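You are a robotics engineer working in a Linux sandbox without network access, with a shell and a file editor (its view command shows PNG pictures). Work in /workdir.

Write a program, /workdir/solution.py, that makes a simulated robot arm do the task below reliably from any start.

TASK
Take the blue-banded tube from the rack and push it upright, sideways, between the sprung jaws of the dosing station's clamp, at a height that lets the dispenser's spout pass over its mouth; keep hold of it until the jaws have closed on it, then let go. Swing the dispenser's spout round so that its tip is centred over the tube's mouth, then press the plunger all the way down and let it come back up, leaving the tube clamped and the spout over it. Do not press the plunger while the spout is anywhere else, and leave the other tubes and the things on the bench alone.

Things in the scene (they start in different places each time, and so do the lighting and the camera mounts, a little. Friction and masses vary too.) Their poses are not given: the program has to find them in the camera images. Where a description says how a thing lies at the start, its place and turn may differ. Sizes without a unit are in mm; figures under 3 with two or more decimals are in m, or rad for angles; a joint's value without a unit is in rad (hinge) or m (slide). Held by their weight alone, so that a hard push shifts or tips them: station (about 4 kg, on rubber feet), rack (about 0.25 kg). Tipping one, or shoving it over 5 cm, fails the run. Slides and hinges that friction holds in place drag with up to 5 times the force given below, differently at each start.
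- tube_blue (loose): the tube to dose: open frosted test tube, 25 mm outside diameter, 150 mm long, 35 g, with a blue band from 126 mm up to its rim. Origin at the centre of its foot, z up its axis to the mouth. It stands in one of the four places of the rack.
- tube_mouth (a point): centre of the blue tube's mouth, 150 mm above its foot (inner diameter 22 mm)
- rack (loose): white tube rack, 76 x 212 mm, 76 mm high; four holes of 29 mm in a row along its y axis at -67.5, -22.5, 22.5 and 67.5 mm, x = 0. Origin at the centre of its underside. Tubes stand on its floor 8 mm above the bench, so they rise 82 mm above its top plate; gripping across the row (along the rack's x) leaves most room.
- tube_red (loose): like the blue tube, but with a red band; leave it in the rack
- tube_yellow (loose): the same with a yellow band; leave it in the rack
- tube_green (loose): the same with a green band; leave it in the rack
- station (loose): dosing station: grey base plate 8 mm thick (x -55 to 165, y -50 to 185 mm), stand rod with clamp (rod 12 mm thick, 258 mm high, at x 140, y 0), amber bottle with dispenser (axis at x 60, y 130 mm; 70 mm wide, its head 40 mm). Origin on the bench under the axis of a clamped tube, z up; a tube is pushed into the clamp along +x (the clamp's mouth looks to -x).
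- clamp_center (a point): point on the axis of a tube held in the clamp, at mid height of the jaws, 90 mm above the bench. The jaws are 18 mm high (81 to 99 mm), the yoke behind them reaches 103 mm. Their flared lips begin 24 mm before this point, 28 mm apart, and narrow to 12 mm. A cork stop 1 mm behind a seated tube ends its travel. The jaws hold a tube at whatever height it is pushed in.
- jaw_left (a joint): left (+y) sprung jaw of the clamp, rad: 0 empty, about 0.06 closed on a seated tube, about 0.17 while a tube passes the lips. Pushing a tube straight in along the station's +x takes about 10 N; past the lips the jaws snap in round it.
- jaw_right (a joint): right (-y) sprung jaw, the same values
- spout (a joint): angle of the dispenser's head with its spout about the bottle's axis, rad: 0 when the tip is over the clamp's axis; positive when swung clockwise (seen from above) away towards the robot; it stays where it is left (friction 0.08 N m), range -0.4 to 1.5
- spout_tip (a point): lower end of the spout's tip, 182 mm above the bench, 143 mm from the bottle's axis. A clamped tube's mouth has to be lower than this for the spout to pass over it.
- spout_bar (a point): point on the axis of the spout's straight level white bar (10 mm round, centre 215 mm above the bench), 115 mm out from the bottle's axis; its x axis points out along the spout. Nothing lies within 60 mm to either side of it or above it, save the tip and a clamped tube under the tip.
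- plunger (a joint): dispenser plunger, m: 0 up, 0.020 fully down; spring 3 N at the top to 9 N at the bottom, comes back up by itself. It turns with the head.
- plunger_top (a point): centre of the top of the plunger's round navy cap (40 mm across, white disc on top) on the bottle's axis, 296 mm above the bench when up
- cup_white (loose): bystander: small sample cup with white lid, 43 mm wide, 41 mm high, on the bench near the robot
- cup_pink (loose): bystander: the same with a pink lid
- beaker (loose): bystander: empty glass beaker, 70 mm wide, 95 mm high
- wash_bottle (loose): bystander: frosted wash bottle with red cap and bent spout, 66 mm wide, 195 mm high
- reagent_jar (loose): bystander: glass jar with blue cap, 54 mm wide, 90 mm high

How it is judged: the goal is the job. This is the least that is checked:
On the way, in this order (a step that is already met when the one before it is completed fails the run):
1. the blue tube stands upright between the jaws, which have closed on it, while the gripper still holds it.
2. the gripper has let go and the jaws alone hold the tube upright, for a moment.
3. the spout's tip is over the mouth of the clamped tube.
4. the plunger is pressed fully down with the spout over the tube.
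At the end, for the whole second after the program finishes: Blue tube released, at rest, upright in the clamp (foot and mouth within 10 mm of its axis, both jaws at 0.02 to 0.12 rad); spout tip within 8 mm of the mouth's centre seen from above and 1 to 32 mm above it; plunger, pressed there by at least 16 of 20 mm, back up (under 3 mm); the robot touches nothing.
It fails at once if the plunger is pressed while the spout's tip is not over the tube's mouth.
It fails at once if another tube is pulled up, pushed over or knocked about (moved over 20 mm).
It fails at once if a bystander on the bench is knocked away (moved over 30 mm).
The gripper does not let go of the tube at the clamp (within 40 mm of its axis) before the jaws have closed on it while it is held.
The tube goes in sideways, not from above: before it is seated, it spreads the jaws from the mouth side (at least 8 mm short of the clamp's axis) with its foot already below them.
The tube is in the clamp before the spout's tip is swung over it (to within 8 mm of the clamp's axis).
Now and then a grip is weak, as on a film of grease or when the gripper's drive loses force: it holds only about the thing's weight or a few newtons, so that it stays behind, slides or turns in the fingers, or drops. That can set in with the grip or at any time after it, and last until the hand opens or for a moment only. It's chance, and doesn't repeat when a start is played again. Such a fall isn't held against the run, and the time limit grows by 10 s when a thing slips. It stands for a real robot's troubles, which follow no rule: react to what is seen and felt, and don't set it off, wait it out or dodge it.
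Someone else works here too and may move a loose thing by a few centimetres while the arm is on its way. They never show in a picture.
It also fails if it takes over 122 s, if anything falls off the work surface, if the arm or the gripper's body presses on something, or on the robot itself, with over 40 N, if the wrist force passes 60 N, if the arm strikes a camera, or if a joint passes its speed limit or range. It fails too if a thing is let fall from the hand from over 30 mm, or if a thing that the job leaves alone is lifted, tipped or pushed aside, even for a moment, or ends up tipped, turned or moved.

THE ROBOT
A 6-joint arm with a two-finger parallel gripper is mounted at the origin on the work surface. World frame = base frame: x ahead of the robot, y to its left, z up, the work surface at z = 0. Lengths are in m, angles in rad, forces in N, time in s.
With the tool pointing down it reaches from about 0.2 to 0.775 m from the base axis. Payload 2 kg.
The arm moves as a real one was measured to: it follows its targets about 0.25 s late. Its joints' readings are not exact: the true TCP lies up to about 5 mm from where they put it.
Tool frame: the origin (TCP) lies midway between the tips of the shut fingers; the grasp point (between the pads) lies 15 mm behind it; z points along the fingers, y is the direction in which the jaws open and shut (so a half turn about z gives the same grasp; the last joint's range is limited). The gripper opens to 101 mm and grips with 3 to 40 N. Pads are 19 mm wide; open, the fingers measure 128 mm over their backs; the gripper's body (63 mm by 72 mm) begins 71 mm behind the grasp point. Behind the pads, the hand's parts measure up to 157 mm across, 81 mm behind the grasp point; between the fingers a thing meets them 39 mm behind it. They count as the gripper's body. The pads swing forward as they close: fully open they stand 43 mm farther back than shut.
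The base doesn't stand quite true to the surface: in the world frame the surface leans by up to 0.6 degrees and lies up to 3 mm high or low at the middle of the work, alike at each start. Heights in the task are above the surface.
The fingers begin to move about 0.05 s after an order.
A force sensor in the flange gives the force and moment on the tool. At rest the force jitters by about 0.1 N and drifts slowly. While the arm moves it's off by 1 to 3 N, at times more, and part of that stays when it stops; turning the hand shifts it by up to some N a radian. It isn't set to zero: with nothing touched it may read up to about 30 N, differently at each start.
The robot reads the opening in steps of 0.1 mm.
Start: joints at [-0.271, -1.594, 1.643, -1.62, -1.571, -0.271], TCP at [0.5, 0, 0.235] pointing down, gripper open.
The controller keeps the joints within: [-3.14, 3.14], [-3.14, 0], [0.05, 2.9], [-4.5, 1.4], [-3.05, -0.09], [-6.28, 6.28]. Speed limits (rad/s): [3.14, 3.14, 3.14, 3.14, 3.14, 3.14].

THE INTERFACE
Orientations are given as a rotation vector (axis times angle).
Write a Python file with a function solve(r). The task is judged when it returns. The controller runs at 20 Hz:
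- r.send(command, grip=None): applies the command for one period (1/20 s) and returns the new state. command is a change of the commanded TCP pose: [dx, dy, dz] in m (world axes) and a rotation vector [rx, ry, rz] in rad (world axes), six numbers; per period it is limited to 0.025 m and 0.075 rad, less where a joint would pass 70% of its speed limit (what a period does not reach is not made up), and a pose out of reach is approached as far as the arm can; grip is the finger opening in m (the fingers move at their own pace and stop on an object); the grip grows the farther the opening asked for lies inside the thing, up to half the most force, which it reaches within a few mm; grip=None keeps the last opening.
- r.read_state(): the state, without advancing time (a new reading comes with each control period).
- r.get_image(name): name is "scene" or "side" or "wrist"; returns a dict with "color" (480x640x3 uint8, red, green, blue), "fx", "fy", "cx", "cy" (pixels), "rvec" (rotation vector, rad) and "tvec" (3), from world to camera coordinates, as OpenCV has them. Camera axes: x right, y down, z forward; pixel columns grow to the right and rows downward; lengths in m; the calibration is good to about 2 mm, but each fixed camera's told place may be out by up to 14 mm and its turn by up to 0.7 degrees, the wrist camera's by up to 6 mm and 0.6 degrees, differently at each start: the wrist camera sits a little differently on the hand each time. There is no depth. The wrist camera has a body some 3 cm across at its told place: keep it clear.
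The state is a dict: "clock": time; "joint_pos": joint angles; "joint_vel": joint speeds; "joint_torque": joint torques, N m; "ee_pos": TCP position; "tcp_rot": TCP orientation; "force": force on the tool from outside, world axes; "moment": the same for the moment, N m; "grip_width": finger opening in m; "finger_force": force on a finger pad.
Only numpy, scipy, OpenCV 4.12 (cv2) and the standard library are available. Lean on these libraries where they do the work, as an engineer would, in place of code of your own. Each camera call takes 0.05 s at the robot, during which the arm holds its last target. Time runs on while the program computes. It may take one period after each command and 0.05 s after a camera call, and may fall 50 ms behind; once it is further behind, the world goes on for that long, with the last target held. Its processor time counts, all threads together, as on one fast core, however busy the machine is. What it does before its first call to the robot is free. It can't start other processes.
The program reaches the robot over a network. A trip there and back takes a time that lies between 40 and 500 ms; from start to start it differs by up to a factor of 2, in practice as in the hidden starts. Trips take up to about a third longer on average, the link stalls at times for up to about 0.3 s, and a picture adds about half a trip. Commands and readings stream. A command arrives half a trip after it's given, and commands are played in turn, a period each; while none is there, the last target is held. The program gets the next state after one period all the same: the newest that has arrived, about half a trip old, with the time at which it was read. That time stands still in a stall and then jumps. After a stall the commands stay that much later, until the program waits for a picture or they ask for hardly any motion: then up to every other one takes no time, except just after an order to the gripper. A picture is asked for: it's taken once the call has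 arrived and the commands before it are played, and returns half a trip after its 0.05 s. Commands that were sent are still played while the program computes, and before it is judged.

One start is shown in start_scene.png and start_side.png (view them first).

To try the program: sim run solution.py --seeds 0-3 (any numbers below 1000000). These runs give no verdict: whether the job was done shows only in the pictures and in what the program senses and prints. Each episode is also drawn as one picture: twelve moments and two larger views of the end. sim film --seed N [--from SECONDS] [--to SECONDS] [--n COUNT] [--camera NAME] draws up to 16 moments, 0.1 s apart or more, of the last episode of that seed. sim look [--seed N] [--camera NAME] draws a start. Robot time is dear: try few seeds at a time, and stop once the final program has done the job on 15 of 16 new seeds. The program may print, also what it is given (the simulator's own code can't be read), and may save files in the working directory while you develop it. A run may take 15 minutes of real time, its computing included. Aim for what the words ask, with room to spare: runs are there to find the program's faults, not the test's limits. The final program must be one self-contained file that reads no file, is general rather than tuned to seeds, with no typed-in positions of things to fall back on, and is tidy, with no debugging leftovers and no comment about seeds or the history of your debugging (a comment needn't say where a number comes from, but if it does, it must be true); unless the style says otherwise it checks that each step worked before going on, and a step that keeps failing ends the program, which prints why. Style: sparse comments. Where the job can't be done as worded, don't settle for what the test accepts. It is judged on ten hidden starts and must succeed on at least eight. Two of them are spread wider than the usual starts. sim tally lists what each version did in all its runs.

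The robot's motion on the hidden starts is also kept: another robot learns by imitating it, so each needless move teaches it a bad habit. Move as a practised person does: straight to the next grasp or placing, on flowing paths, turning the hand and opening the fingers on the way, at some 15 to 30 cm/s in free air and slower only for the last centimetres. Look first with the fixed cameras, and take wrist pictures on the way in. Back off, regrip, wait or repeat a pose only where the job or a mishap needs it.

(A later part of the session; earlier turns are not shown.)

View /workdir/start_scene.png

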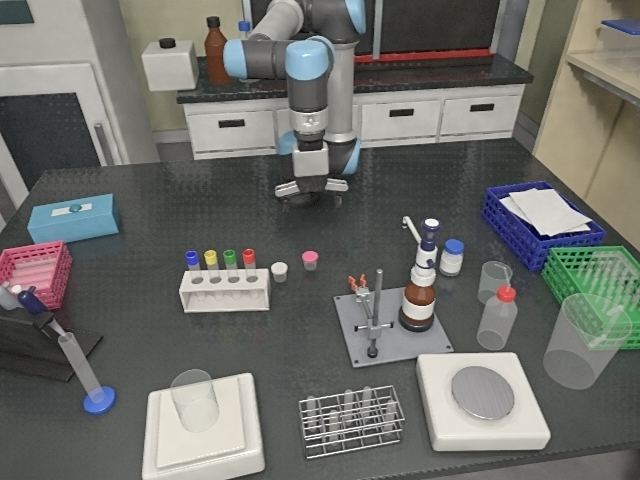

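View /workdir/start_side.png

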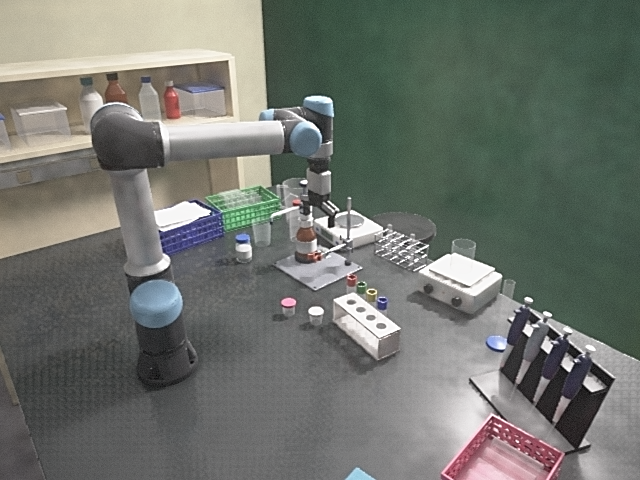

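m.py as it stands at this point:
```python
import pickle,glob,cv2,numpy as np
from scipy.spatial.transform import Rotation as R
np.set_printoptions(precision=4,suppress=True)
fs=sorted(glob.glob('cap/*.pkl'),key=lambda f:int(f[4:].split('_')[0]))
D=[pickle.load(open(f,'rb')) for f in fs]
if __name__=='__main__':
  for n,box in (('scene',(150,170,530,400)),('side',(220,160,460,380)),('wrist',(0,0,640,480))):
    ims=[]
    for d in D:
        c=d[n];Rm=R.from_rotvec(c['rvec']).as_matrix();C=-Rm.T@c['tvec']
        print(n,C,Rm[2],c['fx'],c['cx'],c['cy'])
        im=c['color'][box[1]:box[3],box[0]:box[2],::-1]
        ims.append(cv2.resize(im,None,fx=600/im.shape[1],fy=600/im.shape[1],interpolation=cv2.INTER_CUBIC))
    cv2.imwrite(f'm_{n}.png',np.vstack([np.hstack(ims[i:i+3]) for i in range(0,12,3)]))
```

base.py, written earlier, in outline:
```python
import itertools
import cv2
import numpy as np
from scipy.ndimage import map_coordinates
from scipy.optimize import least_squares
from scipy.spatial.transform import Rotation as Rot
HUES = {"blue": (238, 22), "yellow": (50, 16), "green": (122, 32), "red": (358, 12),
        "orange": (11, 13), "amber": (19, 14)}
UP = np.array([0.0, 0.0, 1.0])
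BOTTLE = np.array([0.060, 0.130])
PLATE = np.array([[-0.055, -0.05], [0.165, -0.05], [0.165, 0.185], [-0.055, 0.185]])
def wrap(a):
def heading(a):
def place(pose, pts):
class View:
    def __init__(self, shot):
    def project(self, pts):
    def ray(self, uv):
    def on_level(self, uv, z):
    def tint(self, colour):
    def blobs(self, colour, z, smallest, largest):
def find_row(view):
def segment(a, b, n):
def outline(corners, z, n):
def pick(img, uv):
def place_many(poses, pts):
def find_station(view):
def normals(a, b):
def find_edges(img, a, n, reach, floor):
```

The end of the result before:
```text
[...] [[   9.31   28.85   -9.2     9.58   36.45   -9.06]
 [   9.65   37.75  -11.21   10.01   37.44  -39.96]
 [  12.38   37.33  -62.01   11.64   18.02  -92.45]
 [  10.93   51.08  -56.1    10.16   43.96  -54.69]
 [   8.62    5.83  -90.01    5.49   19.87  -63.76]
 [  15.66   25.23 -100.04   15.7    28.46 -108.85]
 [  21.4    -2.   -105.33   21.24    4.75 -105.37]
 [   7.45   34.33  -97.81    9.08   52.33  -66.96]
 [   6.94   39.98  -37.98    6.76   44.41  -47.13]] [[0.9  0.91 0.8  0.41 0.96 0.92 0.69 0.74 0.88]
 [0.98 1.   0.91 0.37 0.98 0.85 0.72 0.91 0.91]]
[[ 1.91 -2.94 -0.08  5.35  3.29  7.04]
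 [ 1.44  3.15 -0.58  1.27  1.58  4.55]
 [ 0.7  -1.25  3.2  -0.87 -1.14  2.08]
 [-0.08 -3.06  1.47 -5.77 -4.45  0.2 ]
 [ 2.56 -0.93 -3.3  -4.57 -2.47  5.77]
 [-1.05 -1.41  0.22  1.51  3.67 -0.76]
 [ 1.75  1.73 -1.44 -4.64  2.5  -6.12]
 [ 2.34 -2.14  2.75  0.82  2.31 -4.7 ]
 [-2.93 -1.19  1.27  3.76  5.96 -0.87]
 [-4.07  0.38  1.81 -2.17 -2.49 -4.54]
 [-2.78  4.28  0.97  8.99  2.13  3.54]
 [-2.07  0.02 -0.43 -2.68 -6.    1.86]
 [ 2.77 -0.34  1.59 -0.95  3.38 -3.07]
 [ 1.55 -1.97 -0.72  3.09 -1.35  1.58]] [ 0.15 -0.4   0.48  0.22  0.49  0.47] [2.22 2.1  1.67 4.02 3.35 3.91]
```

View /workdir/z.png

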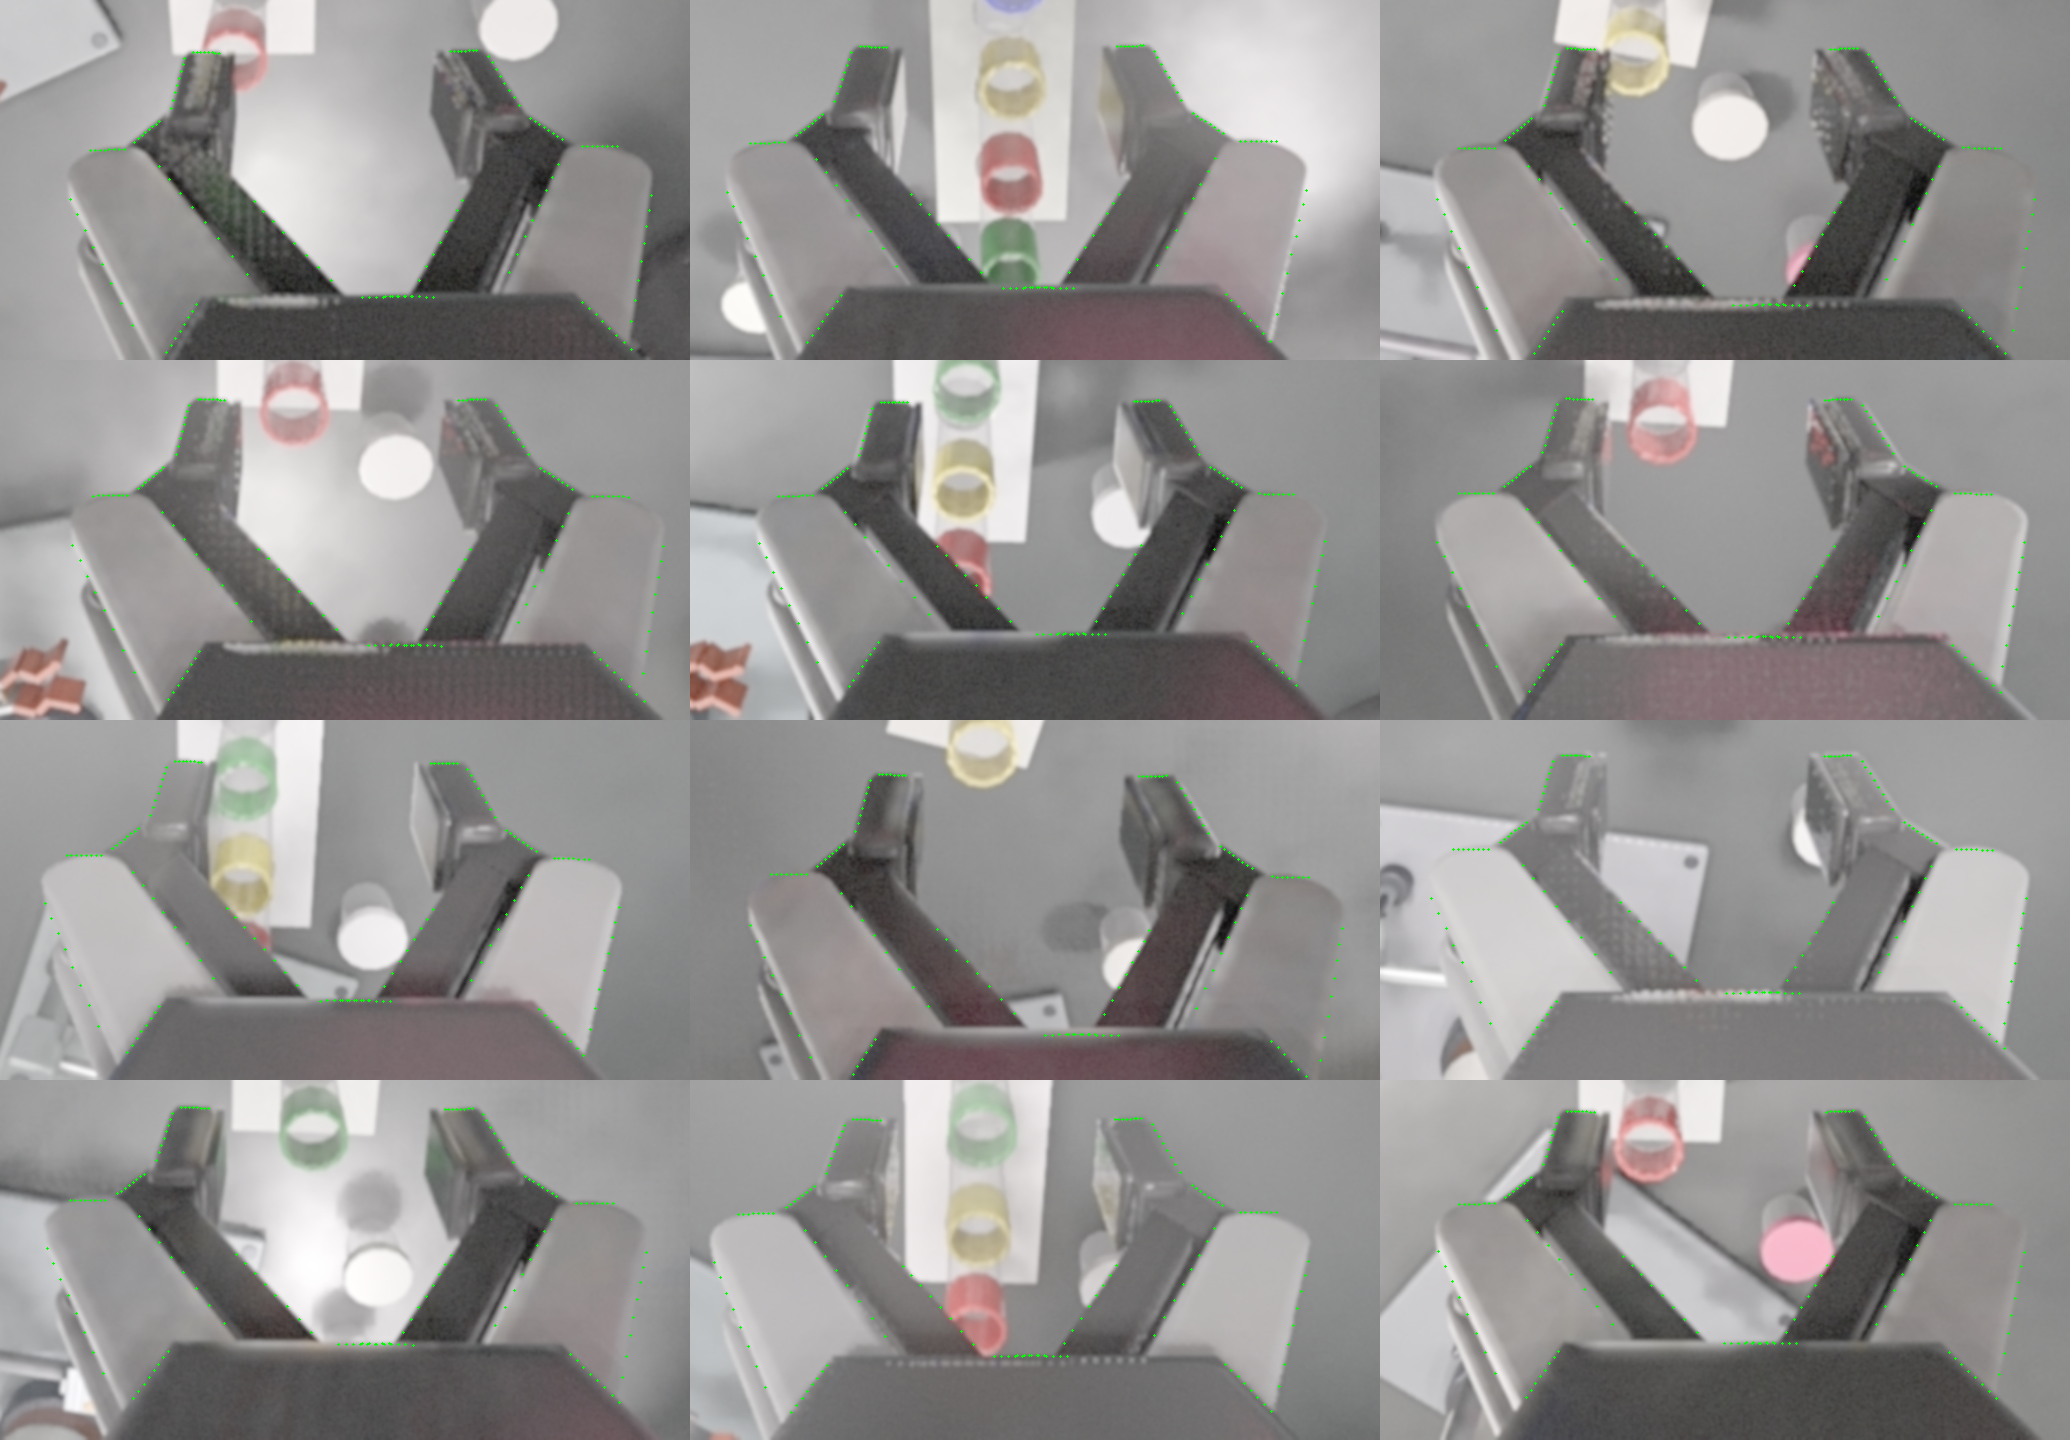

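```bash
cd /workdir; cat > t8.py <<'E'
from m import *
from base import *
import glob
np.set_printoptions(precision=5,suppress=True)
P=[];Q=[]
for d in D:
    v=View(d['wrist']);s=d['s'];Rt=Rot.from_rotvec(s['tcp_rot'])
    P.append(Rt.inv().apply(v.pos-s['ee_pos']));Q.append((Rt.inv()*Rot.from_matrix(v.R.T)).as_rotvec())
print(np.mean(P,0),np.mean(Q,0))
def fk(q):
    T=np.eye(4)
    for t,d,a,al in zip(q,[.1625,0,0,.1333,.0997,.0996],[0,-.425,-.3922,0,0,0],[np.pi/2,0,0,np.pi/2,-np.pi/2,0]):
        c,s,ca,sa=np.cos(t),np.sin(t),np.cos(al),np.sin(al)
        T=T@np.array([[c,-s*ca,s*sa,a*c],[s,c*ca,-c*sa,a*s],[0,sa,ca,d],[0,0,0,1]])
    return T
T=fk(D[0]['s']['joint_pos']);print(T);L=T[2,3]-.235
for z in (.12,.2,.28,.32): print(z,np.hypot(np.sqrt(.817**2-(z+L+.0996-.1625)**2)+.0997,.1333))
for f in sorted(glob.glob('ex2/*.pkl')):
    _,_,st,b=pickle.load(open(f,'rb'));print(st[:2],round(np.degrees(st[2])),np.linalg.norm(place(st,[*BOTTLE,0])).round(3),b)
E
python3 t8.py
```

```text
[ 0.08464 -0.01155 -0.17396] [-0.29632 -0.29876  1.54954]
[[-0.00004  1.       0.00003 -0.4997 ]
 [ 1.       0.00004 -0.00001  0.00065]
 [-0.00001  0.00003 -1.       0.46837]
 [ 0.       0.       0.       1.     ]]
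0.12 0.8735516466723096
0.2 0.8385404875666462
0.28 0.7925819437437694
0.32 0.7648052173488216
[ 0.53606 -0.00956] -24 0.649 [ 0.4363  -0.25422]
[0.59357 0.00504] 12 0.642 [ 0.43693 -0.27767]
[0.51241 0.02331] 9 0.574 [ 0.45457 -0.27091]
[0.49863 0.0493 ] -21 0.619 [ 0.46205 -0.42588]
[ 0.46486 -0.0417 ] -21 0.57 [ 0.47136 -0.34923]
[ 0.55076 -0.02928] -3 0.625 [ 0.47159 -0.37568]
[ 0.52673 -0.0239 ] 0 0.596 [ 0.51363 -0.2376 ]
[ 0.54337 -0.02631] 6 0.599 [ 0.52244 -0.27459]
[0.58335 0.04746] -18 0.697 [ 0.52542 -0.27378]
[0.47957 0.11698] -30 0.629 [ 0.54969 -0.12828]
[ 0.55345 -0.01916] -6 0.635 [ 0.63611 -0.20401]
[0.49618 0.11171] 3 0.601 [ 0.64078 -0.18426]
```

```bash
cd /workdir; cat > vision.py <<'E'
"""Clamp the blue tube at the dosing station, swing the spout over it and dose once."""
import itertools

import cv2
import numpy as np
from scipy.spatial.transform import Rotation as Rot

cv2.setNumThreads(1)

DT = 0.05
UP = np.array([0.0, 0.0, 1.0])
HUES = {"blue": (238, 22), "yellow": (50, 16), "green": (122, 32), "red": (358, 12),
        "orange": (11, 13), "amber": (19, 14)}

TUBE_RADIUS, TUBE_LENGTH, BAND = 0.0125, 0.150, 0.024
RACK_TOP, RACK_MOUTH, PITCH = 0.076, 0.158, 0.045
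PLATE = np.array([[-0.055, -0.05], [0.165, -0.05], [0.165, 0.185], [-0.055, 0.185]])
JAW = np.array([[-0.024, 0.014], [-0.0115, 0.0062], [-0.0015, 0.0138], [0.0095, 0.0073],
                [0.0105, 0.0108], [-0.0015, 0.0178], [-0.0117, 0.0103], [-0.022, 0.017]])
BOTTLE = np.array([0.060, 0.130, 0.0])
SPOUT_HOME = np.arctan2(-BOTTLE[1], -BOTTLE[0])
BAR_HEIGHT, BAR_REACH, TIP_REACH, PLUNGER_TOP = 0.215, 0.115, 0.143, 0.296

# The wrist camera's told mount, and edges of the hand's +y half at OPEN (tool frame).
MOUNT_POS = np.array([0.08464, -0.01155, -0.17396])
MOUNT_ROT = Rot.from_rotvec([-0.29632, -0.29876, 1.54954])
OPEN = 0.050
HAND_EDGES = 1e-3 * np.array([
    [[9.3, 28.9, -9.2], [9.6, 36.5, -9.1]], [[9.7, 37.8, -11.2], [10.0, 37.4, -40.0]],
    [[12.4, 37.3, -62.0], [11.6, 18.0, -92.5]], [[8.6, 5.8, -90.0], [5.5, 19.9, -63.8]],
    [[15.7, 25.2, -100.0], [15.7, 28.5, -108.9]], [[21.4, -2.0, -105.3], [21.2, 4.8, -105.4]],
    [[7.5, 34.3, -97.8], [9.1, 52.3, -67.0]], [[6.9, 40.0, -38.0], [6.8, 44.4, -47.1]]])


class Failure(Exception):
    pass


# ---------------------------------------------------------------- geometry

def norm(v):
    return np.linalg.norm(v, axis=-1)


def unit(v):
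    return v / np.maximum(norm(v), 1e-9)[..., None]


def wrap(a):
    return (a + np.pi) % (2 * np.pi) - np.pi


def heading(a):
    return np.stack([np.cos(a), np.sin(a), np.zeros_like(a)], -1)


def bearing(v):
    return np.arctan2(v[1], v[0])


def place(frame, pts):
    """Points of a thing in the world; a frame is (x, y, z, yaw), or a stack of such."""
    frame, pts = np.asarray(frame), np.asarray(pts, float)
    if frame.ndim > 1:
        frame = frame[:, None]
    ahead = heading(frame[..., 3])
    return frame[..., :3] + pts[..., :1] * ahead + pts[..., 1:2] * np.cross(UP, ahead) + pts[..., 2:] * UP


def grid(*axes):
    return np.stack(np.meshgrid(*axes), -1).reshape(-1, len(axes))


def span(half, step):
    return np.linspace(-half, half, 2 * round(half / step) + 1)


def sample(segments, n):
    """n points and their tangents on each segment."""
    a, b = np.moveaxis(np.asarray(segments, float), 1, 0)
    pts = a[:, None] + np.linspace(0.06, 0.94, n)[:, None] * (b - a)[:, None]
    return pts.reshape(-1, 3), np.repeat(unit(b - a), n, axis=0)


def polygon(corners, z):
    pts = np.c_[corners, np.full(len(corners), z)]
    return np.stack([np.roll(pts, 1, axis=0), pts], 1)


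def spout_point(station, angle, reach, z):
    return place(station, BOTTLE + reach * heading(SPOUT_HOME - angle) + z * UP)


# ---------------------------------------------------------------- pictures

def pick(img, uv):
    where = uv.reshape(-1, uv.shape[-2], 2).astype(np.float32)
    return cv2.remap(img, where, None, cv2.INTER_LINEAR, borderValue=np.nan).reshape(uv.shape[:-1])


def normals(uv, ahead):
    return unit(ahead - uv)[..., ::-1] * [1, -1]


class View:
    def __init__(self, shot):
        self.rgb = cv2.GaussianBlur(shot["color"].astype(np.float32), (0, 0), 0.8)
        self.light = cv2.log(cv2.cvtColor(self.rgb, cv2.COLOR_RGB2GRAY) + 8)
        self.hue, self.sat, value = cv2.split(cv2.cvtColor(self.rgb, cv2.COLOR_RGB2HSV))
        self.chroma = self.sat * value
        self.f = np.array([shot["fx"], shot["fy"]])
        self.c = np.array([shot["cx"], shot["cy"]])
        self.axes = Rot.from_rotvec(shot["rvec"]).as_matrix().T
        self.pos = -self.axes @ shot["tvec"]

    def remount(self, error):
        """Correct a wrist view for the camera's mounting error and note the tool's pose."""
        self.tool_axes = self.axes @ MOUNT_ROT.inv().as_matrix()
        self.tool_pos = self.pos - self.tool_axes @ MOUNT_POS
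        self.pos = self.pos + self.tool_axes @ error[:3]
        self.axes = self.axes @ Rot.from_rotvec(error[3:]).as_matrix()

    def pixels(self, q):
        return q[..., :2] / np.maximum(q[..., 2:], 1e-3) * self.f + self.c

    def project(self, pts):
        return self.pixels((pts - self.pos) @ self.axes)

    def ray(self, uv):
        q = (uv - self.c) / self.f
        return np.concatenate([q, np.ones_like(q[..., :1])], -1) @ self.axes.T

    def on_level(self, uv, z):
        d = self.ray(uv)
        return self.pos + d * (z - self.pos[2]) / d[..., 2:]

    def tint(self, colour):
        hue, width = HUES[colour]
        return self.chroma * ((np.abs(np.abs(self.hue - hue) - 180) > 180 - width) & (self.sat > 0.16))

    def excess(self, channel):
        """How far one colour channel stands out of the other two."""
        lean = np.full((1, 3), -0.5)
        lean[0, channel] = 1
        return cv2.transform(self.rgb, lean) / cv2.exp(self.light / 2) / 10

    def blobs(self, colour, z, smallest, largest):
        """Patches of a colour and size within the robot's reach, taken to lie at height z."""
        mask = cv2.morphologyEx((self.tint(colour) > 10).astype(np.uint8), cv2.MORPH_CLOSE, np.ones((3, 3)))
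        stats = cv2.connectedComponentsWithStats(mask)[2][1:]
        pts = self.on_level(stats[:, :2] + (stats[:, 2:4] - 1) / 2, z)
        size = np.sqrt(stats[:, 2] * stats[:, 3]) * ((pts - self.pos) @ self.axes[:, 2]) / self.f[0]
        return pts[(size > smallest) & (size < largest) & (norm(pts[:, :2]) < 0.95) & (pts[:, 0] > 0)]

    def edges(self, img, floor, pts, tangents):
        """Model edges for fit_edges; img rises to the left of each tangent as pictured."""
        return img, floor, self.project(pts), self.project(pts + 1e-3 * tangents)


def contrast(img, bright, dark, full):
    return np.clip(np.nan_to_num(pick(img, bright) - pick(img, dark)) / full, -0.5, 1)


def nearest_edges(img, floor, uv, across, reach):
    s = np.arange(-reach - 2, reach + 2.1, 0.5)
    profile = pick(img, uv[:, None] + s[:, None] * across[:, None])
    rise = np.nan_to_num(profile[:, 4:] - profile[:, :-4])
    s, lo, mid, hi = s[3:-3], rise[:, :-2], rise[:, 1:-1], rise[:, 2:]
    peak = (mid >= lo) & (mid > hi)
    best = np.argmax(peak * np.minimum(mid, 5 * floor) * (1 - 0.6 * (s / (reach + 1)) ** 2), axis=1)
    lo, mid, hi, peak = (a[np.arange(len(uv)), best] for a in (lo, mid, hi, peak))
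    weight = np.clip(mid / floor - 1, 0, 1) * peak
    offset = s[best] + 0.25 * (hi - lo) / np.maximum(2 * mid - lo - hi, 1e-6)
    return np.where(weight > 0, offset, 0), weight


def fit_edges(model, start, sigma, reaches, prior=None):
    """Robust Gauss-Newton fit of model(x) to picture edges; returns x and the edge points matched."""
    x, sigma = np.array(start, float), np.array(sigma, float)
    prior = x.copy() if prior is None else prior
    for reach in reaches:
        parts = model(x)
        across = [normals(uv, ahead) for _, _, uv, ahead in parts]
        found = [nearest_edges(*p[:3], n, reach) for p, n in zip(parts, across)]
        offset, weight = (np.concatenate(a) for a in zip(*found))
        across, uv = np.vstack(across), np.vstack([p[2] for p in parts])
        moved = [np.vstack([p[2] for p in model(x + 1e-4 * d)]) - uv for d in np.diag(sigma)]
        jac = 1e4 * np.clip((np.array(moved) * across).sum(-1).T, -0.1, 0.1)
        step = np.zeros(len(x))
        for _ in range(6):
            w = weight / (1 + ((offset - jac @ step) / max(0.7, reach / 4)) ** 2)
            step = np.linalg.solve(jac.T @ (w[:, None] * jac) + np.eye(len(x)),
                                   jac.T @ (w * offset) + (prior - x) / sigma)
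        x += step * sigma
    return x, (weight > 0.3) & (np.abs(offset - jac @ step) < 1.5)


# ---------------------------------------------------------------- finding things

def mount_error(view):
    """The wrist camera's shift and turn on the hand, from where it sees the open fingers."""
    pts, tangents = sample(np.vstack([HAND_EDGES, HAND_EDGES[:, ::-1] * [1, -1, 1]]), 8)

    def model(error):
        axes = (MOUNT_ROT * Rot.from_rotvec(error[3:])).as_matrix()
        uv, ahead = (view.pixels((p - MOUNT_POS - error[:3]) @ axes) for p in (pts, pts + 1e-3 * tangents))
        return [(view.light, 0.06, uv, ahead)]

    across = normals(*model(np.zeros(6))[0][2:])
    shifts = grid(span(0.007, 0.001), span(0.007, 0.001), span(0.006, 0.002))
    uv = view.pixels((pts - MOUNT_POS - shifts[:, None]) @ MOUNT_ROT.as_matrix())
    best = shifts[contrast(view.light, uv + 4 * across, uv - 4 * across, 0.4).mean(1).argmax()]
    error, matched = fit_edges(model, np.r_[best, 0, 0, 0], [0.003] * 3 + [0.004] * 3, [8, 5, 4, 3], np.zeros(6))
    return error if matched.mean() > 0.4 else None


def find_row(view):
    """The rack as a frame under the blue tube, and the other tubes' places along its y axis."""
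    z = RACK_MOUTH - BAND / 2
    others = [view.blobs(colour, z, 0.010, 0.05) for colour in ("red", "yellow", "green")]
    best, least = None, 0.020
    for blue in view.blobs("blue", z, 0.014, 0.05):
        near = [[p for p in blobs if norm(p - blue) < 0.16] + [None] for blobs in others]
        for combo in itertools.product(*near):
            pts = np.array([blue] + [p for p in combo if p is not None])[:, :2]
            if len(pts) < 3:
                continue
            along = np.linalg.svd(pts - pts.mean(0))[2][0]
            along *= np.sign(along[1])
            slots = np.round((pts - pts[0]) @ along / PITCH)
            feet = pts - PITCH * slots[:, None] * along
            cost = norm(feet - feet.mean(0)).max() + 0.008 * (4 - len(pts))
            if len(set(slots)) == len(pts) and np.ptp(slots) <= 3 and cost < least:
                possible = np.arange(slots.max() - 3, slots.min() + 4)
                best = np.r_[feet.mean(0), 0, bearing(along) - np.pi / 2], PITCH * possible[possible != 0]
                least = cost
    return best


def band_edges(view, blue, mouth, axis):
    """Outline of the blue band; axis points from the tube's foot to its mouth."""
    sight = view.pos - mouth
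    near = unit(sight - (sight @ axis) * axis)
    turn = np.linspace(0, 2 * np.pi, 40, endpoint=False)[:, None] + 0.07
    out = np.cos(turn) * near + np.sin(turn) * np.cross(axis, near)
    facing = (np.cos(turn) > 0) * np.sign(sight @ axis)
    rim = mouth + TUBE_RADIUS * out - BAND * (facing > 0) * axis
    return view.edges(blue, 0.03, rim, np.cross(axis, out))


def fit_rack(view, rack):
    """Refine the rack's frame in a wrist view; None if the blue tube isn't seen near it."""
    blobs = view.blobs("blue", RACK_MOUTH - BAND / 2, 0.018, 0.045)
    blobs = blobs[norm(blobs[:, :2] - rack[:2]) < 0.10]
    if not len(blobs):
        return None
    blob = blobs[norm(blobs[:, :2] - rack[:2]).argmin()]
    pts, tangents = sample([[[0.038, -0.08, RACK_TOP], [0.038, 0.08, RACK_TOP]],
                            [[-0.038, 0.08, RACK_TOP], [-0.038, -0.08, RACK_TOP]]], 24)
    frames = grid([blob[0]], [blob[1]], [0], rack[3] + span(0.6, 0.03))
    inside, outside = (view.project(place(frames, pts * [k, 1, 1])) for k in (0.85, 1.15))
    frame = frames[contrast(view.light, inside, outside, 0.4).mean(1).argmax()]
    blue = view.excess(2)

    def model(x):
        mouth = place(x, [x[4], 0, RACK_MOUTH])
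        return [band_edges(view, blue, mouth, UP),
                view.edges(view.light, 0.1, place(x, pts), place([0, 0, 0, x[3]], tangents))]

    x, matched = fit_edges(model, np.r_[frame, 0], [0.01, 0.01, 0.003, 0.1, 0.001], [8, 5, 3, 3])
    return x[:4] if matched[:40].mean() > 0.4 else None


def search_station(view, frames):
    """The likeliest of many frames of the station, by its plate's outline and orange jaws."""
    pts, tangents = sample(polygon(PLATE, 0.008), 10)
    inward = 0.005 * np.cross(UP, tangents)
    jaws = grid([-0.02, -0.005, 0.008], [-0.012, 0.012], [0.095])
    orange = cv2.dilate(np.minimum(view.tint("orange") / 30, 1), np.ones((3, 3)))
    inside, outside, jaws = (view.project(place(frames, p)) for p in (pts + inward, pts - inward, jaws))
    score = contrast(view.light, inside, outside, 0.2).mean(1) + 0.6 * np.nan_to_num(pick(orange, jaws)).mean(1)
    return score.max(), frames[score.argmax()]


def find_station(view):
    found = []
    for bottle in view.blobs("amber", 0.118, 0.03, 0.10):
        frames = grid(bottle[0] + span(0.018, 0.006), bottle[1] + span(0.018, 0.006), [0], span(1.6, 0.05))
        frames[:, :3] = place(frames, -BOTTLE)[:, 0]
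        found.append(search_station(view, frames))
    score, frame = max(found, key=lambda f: f[0], default=(0, None))
    return frame if score > 0.6 else None


def fit_station(view, guess):
    """Refine the station's frame in a wrist view; None if it isn't seen near the guess."""
    plate, plate_tangents = sample(polygon(PLATE, 0.008), 20)
    jaws, jaw_tangents = sample(np.vstack([polygon(JAW, 0.099), polygon(JAW[::-1] * [1, -1], 0.099)]), 3)
    red = view.excess(0)
    for reach, turn in ((0.018, 0.1), (0.066, 0.35)):
        frames = guess + grid(span(reach, 0.006), span(reach, 0.006), [0], span(turn, 0.05))
        frame = search_station(view, frames)[1]
        turned = np.r_[0, 0, 0, frame[3]]
        facing = ((view.pos - place(frame, jaws)) * place(turned, np.cross(jaw_tangents, UP))).sum(1) > 0
        outline = jaws - 0.018 * facing[:, None] * UP

        def model(x):
            turned = np.r_[0, 0, 0, x[3]]
            return [view.edges(view.light, 0.05, place(x, plate) + np.r_[x[4:], 0], place(turned, plate_tangents)),
                    view.edges(red, 0.04, place(x, outline), place(turned, jaw_tangents))]

        x, matched = fit_edges(model, np.r_[frame, 0, 0], [0.01, 0.01, 0.004, 0.05, 3e-4, 3e-4], [10, 6, 4, 3, 3])
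        sides = np.sort(matched[:80].reshape(4, -1).sum(1))
        if sides[2] >= 10 and sides.sum() >= 32 and matched[80:].sum() >= 8:
            return x[:4]
    return None


def spout_scores(view, station, angles):
    """How well a bright bar shows at each angle of the spout."""
    frames = np.c_[np.tile(place(station, BOTTLE), (len(angles), 1)), station[3] + SPOUT_HOME - angles]
    axis = place(frames, grid(np.linspace(0.05, 0.13, 17), [0], [BAR_HEIGHT]))
    aside = 0.009 * unit(np.cross(heading(frames[:, 3])[:, None], view.pos - axis))
    return np.minimum(*(contrast(view.light, view.project(axis), view.project(axis + s), 0.4)
                        for s in (aside, -aside))).mean(1)


def fit_spout(view, station):
    """The spout's angle in a wrist view, or None."""
    angles = np.arange(-0.45, 1.56, 0.015)
    reach = np.linspace(0.06, 0.128, 24)[:, None]

    def model(x):
        out = heading(station[3] + SPOUT_HOME - x[0])
        axis = place(station, BOTTLE + BAR_HEIGHT * UP) + reach * out
        aside = 0.005 * unit(np.cross(out, view.pos - axis))
        return [view.edges(view.light, 0.06, axis + s * aside, s * out) for s in (1, -1)]

    x, matched = fit_edges(model, [angles[spout_scores(view, station, angles).argmax()]], [0.05], [6, 4, 3])
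    return x[0] if matched.reshape(2, -1).sum(1).min() >= 5 else None


def fit_band(view, mouth, axis, sigma, reaches=(12, 8, 5, 3, 3)):
    """The mouth of the blue tube, whose axis is known, near a guess; None if it isn't there."""
    blue = view.excess(2)
    x, matched = fit_edges(lambda x: [band_edges(view, blue, x, axis)], mouth, sigma, reaches)
    return x if matched.mean() > 0.3 else None
E
cat > t9.py <<'E'
import pickle,glob,time
from vision import *
import vision
np.set_printoptions(precision=4,suppress=True,linewidth=170)
for f in sorted(glob.glob('ex/*.pkl'))+sorted(glob.glob('ex2/*.pkl')):
    pics=pickle.load(open(f,'rb'))[0]
    sc,sd=View(pics[0]),View(pics[1]);W=[p for p in pics if p['name']=='wrist']
    if len(W)>1:W=W[1:]
    rack,oth=find_row(sc);st=find_station(sc);st2=find_station(sd);A=np.arange(0,1.52,.03)
    s1,s2=spout_scores(sc,st,A),spout_scores(sd,st2,A)
    t=time.time();v=View(W[0]);e=mount_error(v);t1=time.time();v.remount(e);r=fit_rack(v,rack)
    print(f,'e',e*1e3,r,r-rack,round(t1-t,3),round(time.time()-t1,3),'spout',A[s1.argmax()].round(2),s1.max().round(2),A[s2.argmax()].round(2),s2.max().round(2))
    for p in W[1:]:
        t=time.time();v=View(p);v.remount(e);s=fit_station(v,st);print('   ',fit_rack(v,rack),s,s is not None and fit_spout(v,s),round(time.time()-t,3))
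E
python3 t9.py
```

```text
ex/0.405.pkl e [ 1.8386 -2.9268 -0.0657  5.6577  2.5012  6.4198] [ 0.4379 -0.1598 -0.0112  0.4015] [ 0.0326  0.0057 -0.0112 -0.0158] 0.026 0.011 spout 0.99 1.0 0.39 -0.06
    [ 0.4386 -0.1587 -0.0107  0.4021] [ 0.5436 -0.0377  0.0098 -0.7366] None 0.028
    [ 0.438  -0.1583 -0.0088  0.4021] None False 0.106
    None [ 0.5413 -0.0368  0.0097 -0.732 ] None 0.023
    None [ 0.541  -0.0368  0.0097 -0.7315] None 0.02
    None [ 0.5416 -0.0371  0.0086 -0.7332] None 0.02
    None [ 0.539  -0.0357  0.0075 -0.727 ] 1.1202112510416793 0.02
    None [ 0.5407 -0.0367  0.0085 -0.7331] None 0.02
ex/0.441.pkl e [ 1.2732  3.0919 -0.7168  2.5078  1.3733  4.114 ] [ 0.4327 -0.2922 -0.0025  0.1466] [-0.0091  0.0032 -0.0025  0.0087] 0.016 0.009 spout 1.05 1.0 1.2 0.93
    [ 0.4311 -0.2874 -0.011   0.147 ] None False 0.089
    [ 0.4324 -0.2952  0.0074  0.2417] None False 0.086
    None [0.5017 0.1255 0.0063 0.0798] None 0.021
    None [0.5019 0.1249 0.0067 0.0811] None 0.019
    None [0.5016 0.1259 0.0049 0.0769] None 0.022
    None [0.5005 0.1254 0.0077 0.0815] 1.1080960791071333 0.021
    None [0.5018 0.1254 0.0051 0.0795] None 0.02
ex2/0.4363.pkl e [ 0.6202 -1.3245  3.2976 -1.0064 -1.1701  0.9241] [ 0.4522 -0.254  -0.0094 -0.3779] [ 0.0154  0.0004 -0.0094  0.0004] 0.017 0.01 spout 1.29 0.88 1.44 0.43
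ex2/0.4369.pkl e [-0.141  -3.1218  1.5216 -5.6118 -4.3389  0.3393] [ 0.4482 -0.274  -0.0105  0.0249] [ 0.0108  0.0036 -0.0105  0.0082] 0.018 0.01 spout 1.14 1.0 1.26 0.75
ex2/0.4546.pkl e [ 2.4936 -1.0395 -3.223  -4.5016 -2.1649  5.2482] [ 0.4744 -0.2743 -0.0086  0.3501] [ 0.0202 -0.0033 -0.0086  0.0162] 0.016 0.01 spout 1.23 0.89 1.44 0.71
ex2/0.4620.pkl e [-1.1167 -1.6239  0.3021  1.6772  4.0192 -3.7741] [ 0.4725 -0.4149 -0.0081 -0.1364] [ 0.0105  0.0113 -0.0081  0.0171] 0.017 0.01 spout 1.14 0.1 1.29 0.73
ex2/0.4714.pkl e [ 1.7145  1.7857 -1.3752 -4.719   1.9968 -4.7938] [ 0.4947 -0.3424 -0.0089  0.0143] [ 0.0222  0.0073 -0.0089 -0.0123] 0.017 0.01 spout 0.72 0.02 1.23 0.89
Traceback (most recent call last):
  File "/workdir/t9.py", line 10, in <module>
    s1,s2=spout_scores(sc,st,A),spout_scores(sd,st2,A)
          ~~~~~~~~~~~~^^^^^^^^^
  File "/workdir/vision.py", line 321, in spout_scores
    frames = np.c_[np.tile(place(station, BOTTLE), (len(angles), 1)), station[3] + SPOUT_HOME - angles]
                           ~~~~~^^^^^^^^^^^^^^^^^
  File "/workdir/vision.py", line 66, in place
    ahead = heading(frame[..., 3])
                    ~~~~~^^^^^^^^
IndexError: too many indices for array: array is 0-dimensional, but 1 were indexed
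```

```bash
cd /workdir; cat > t10.py <<'E'
import pickle,glob,time
from vision import *
from m import D
np.set_printoptions(precision=4,suppress=True,linewidth=170)
pics=pickle.load(open('ex/0.405.pkl','rb'))[0];W=[p for p in pics if p['name']=='wrist']
for f,ry in (('ex/0.405.pkl',[.438,-.159,0,.4]),('ex/0.441.pkl',[.432,-.292,0,.146])):
  W=[p for p in pickle.load(open(f,'rb'))[0] if p['name']=='wrist']
  V=[View(p) for p in W[1:4]];e=mount_error(V[0])
  for v in V:v.remount(e)
  for v in V:
    m=fit_band(v,np.array([ry[0],ry[1],.165]),UP,[.01,.01,.01]);print(m)
    pts,tg=sample([[[1,-.03,RACK_TOP],[1,.03,RACK_TOP]],[[-1,.03,RACK_TOP],[-1,-.03,RACK_TOP]]],24)
    x,ok=fit_edges(lambda x:[v.edges(v.light,.1,place(x,pts*[x[4],1,1]),place([0,0,0,x[3]],tg))],[m[0],m[1],.007,ry[3],.036],[.01,.01,1e-5,.1,.01],[8,5,3,3]);print('   ',x,ok.mean())
S=[(d['scene'],d['side']) for d in D]+[pickle.load(open(f,'rb'))[0][:2] for f in sorted(glob.glob('ex2/*.pkl'))]
for i,s in enumerate(S):
  for p in s:
    v=View(p);r=find_row(v);st=find_station(v)
    if r is None or st is None: print(i,p.get('name'),r,st,v.blobs('amber',.118,.01,.2));cv2.imwrite('z.png',np.hstack([p['color'][...,::-1],cv2.cvtColor(np.clip(v.tint('amber')*8,0,255).astype(np.uint8),cv2.COLOR_GRAY2BGR)]))
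E
python3 t10.py
```

View /workdir/z.png

```text
[ 0.4369 -0.1588  0.1427]
    [ 0.4375 -0.1585  0.007   0.401   0.0359] 1.0
[ 0.4381 -0.1561  0.1398]
    [ 0.4367 -0.1566  0.007   0.4008  0.0359] 1.0
[ 0.4368 -0.1517  0.1347]
    [ 0.4346 -0.1526  0.007   0.4011  0.0359] 1.0
[ 0.4281 -0.2892  0.145 ]
    [ 0.4331 -0.2885  0.007   0.147   0.0369] 1.0
[ 0.4292 -0.2849  0.1411]
    [ 0.4315 -0.2845  0.007   0.1476  0.0359] 1.0
[ 0.4267 -0.2753  0.1258]
    [ 0.4298 -0.2749  0.007   0.149   0.0358] 0.875
17 scene (array([ 0.4722, -0.3759,  0.    , -0.5069]), array([-0.09 , -0.045,  0.045])) None [[ 0.3273 -0.7135  0.118 ]
 [ 0.3959 -0.4668  0.118 ]
 [ 0.5685 -0.0446  0.118 ]
 [ 0.6357  0.0916  0.118 ]
 [ 0.6861  0.4114  0.118 ]]
```

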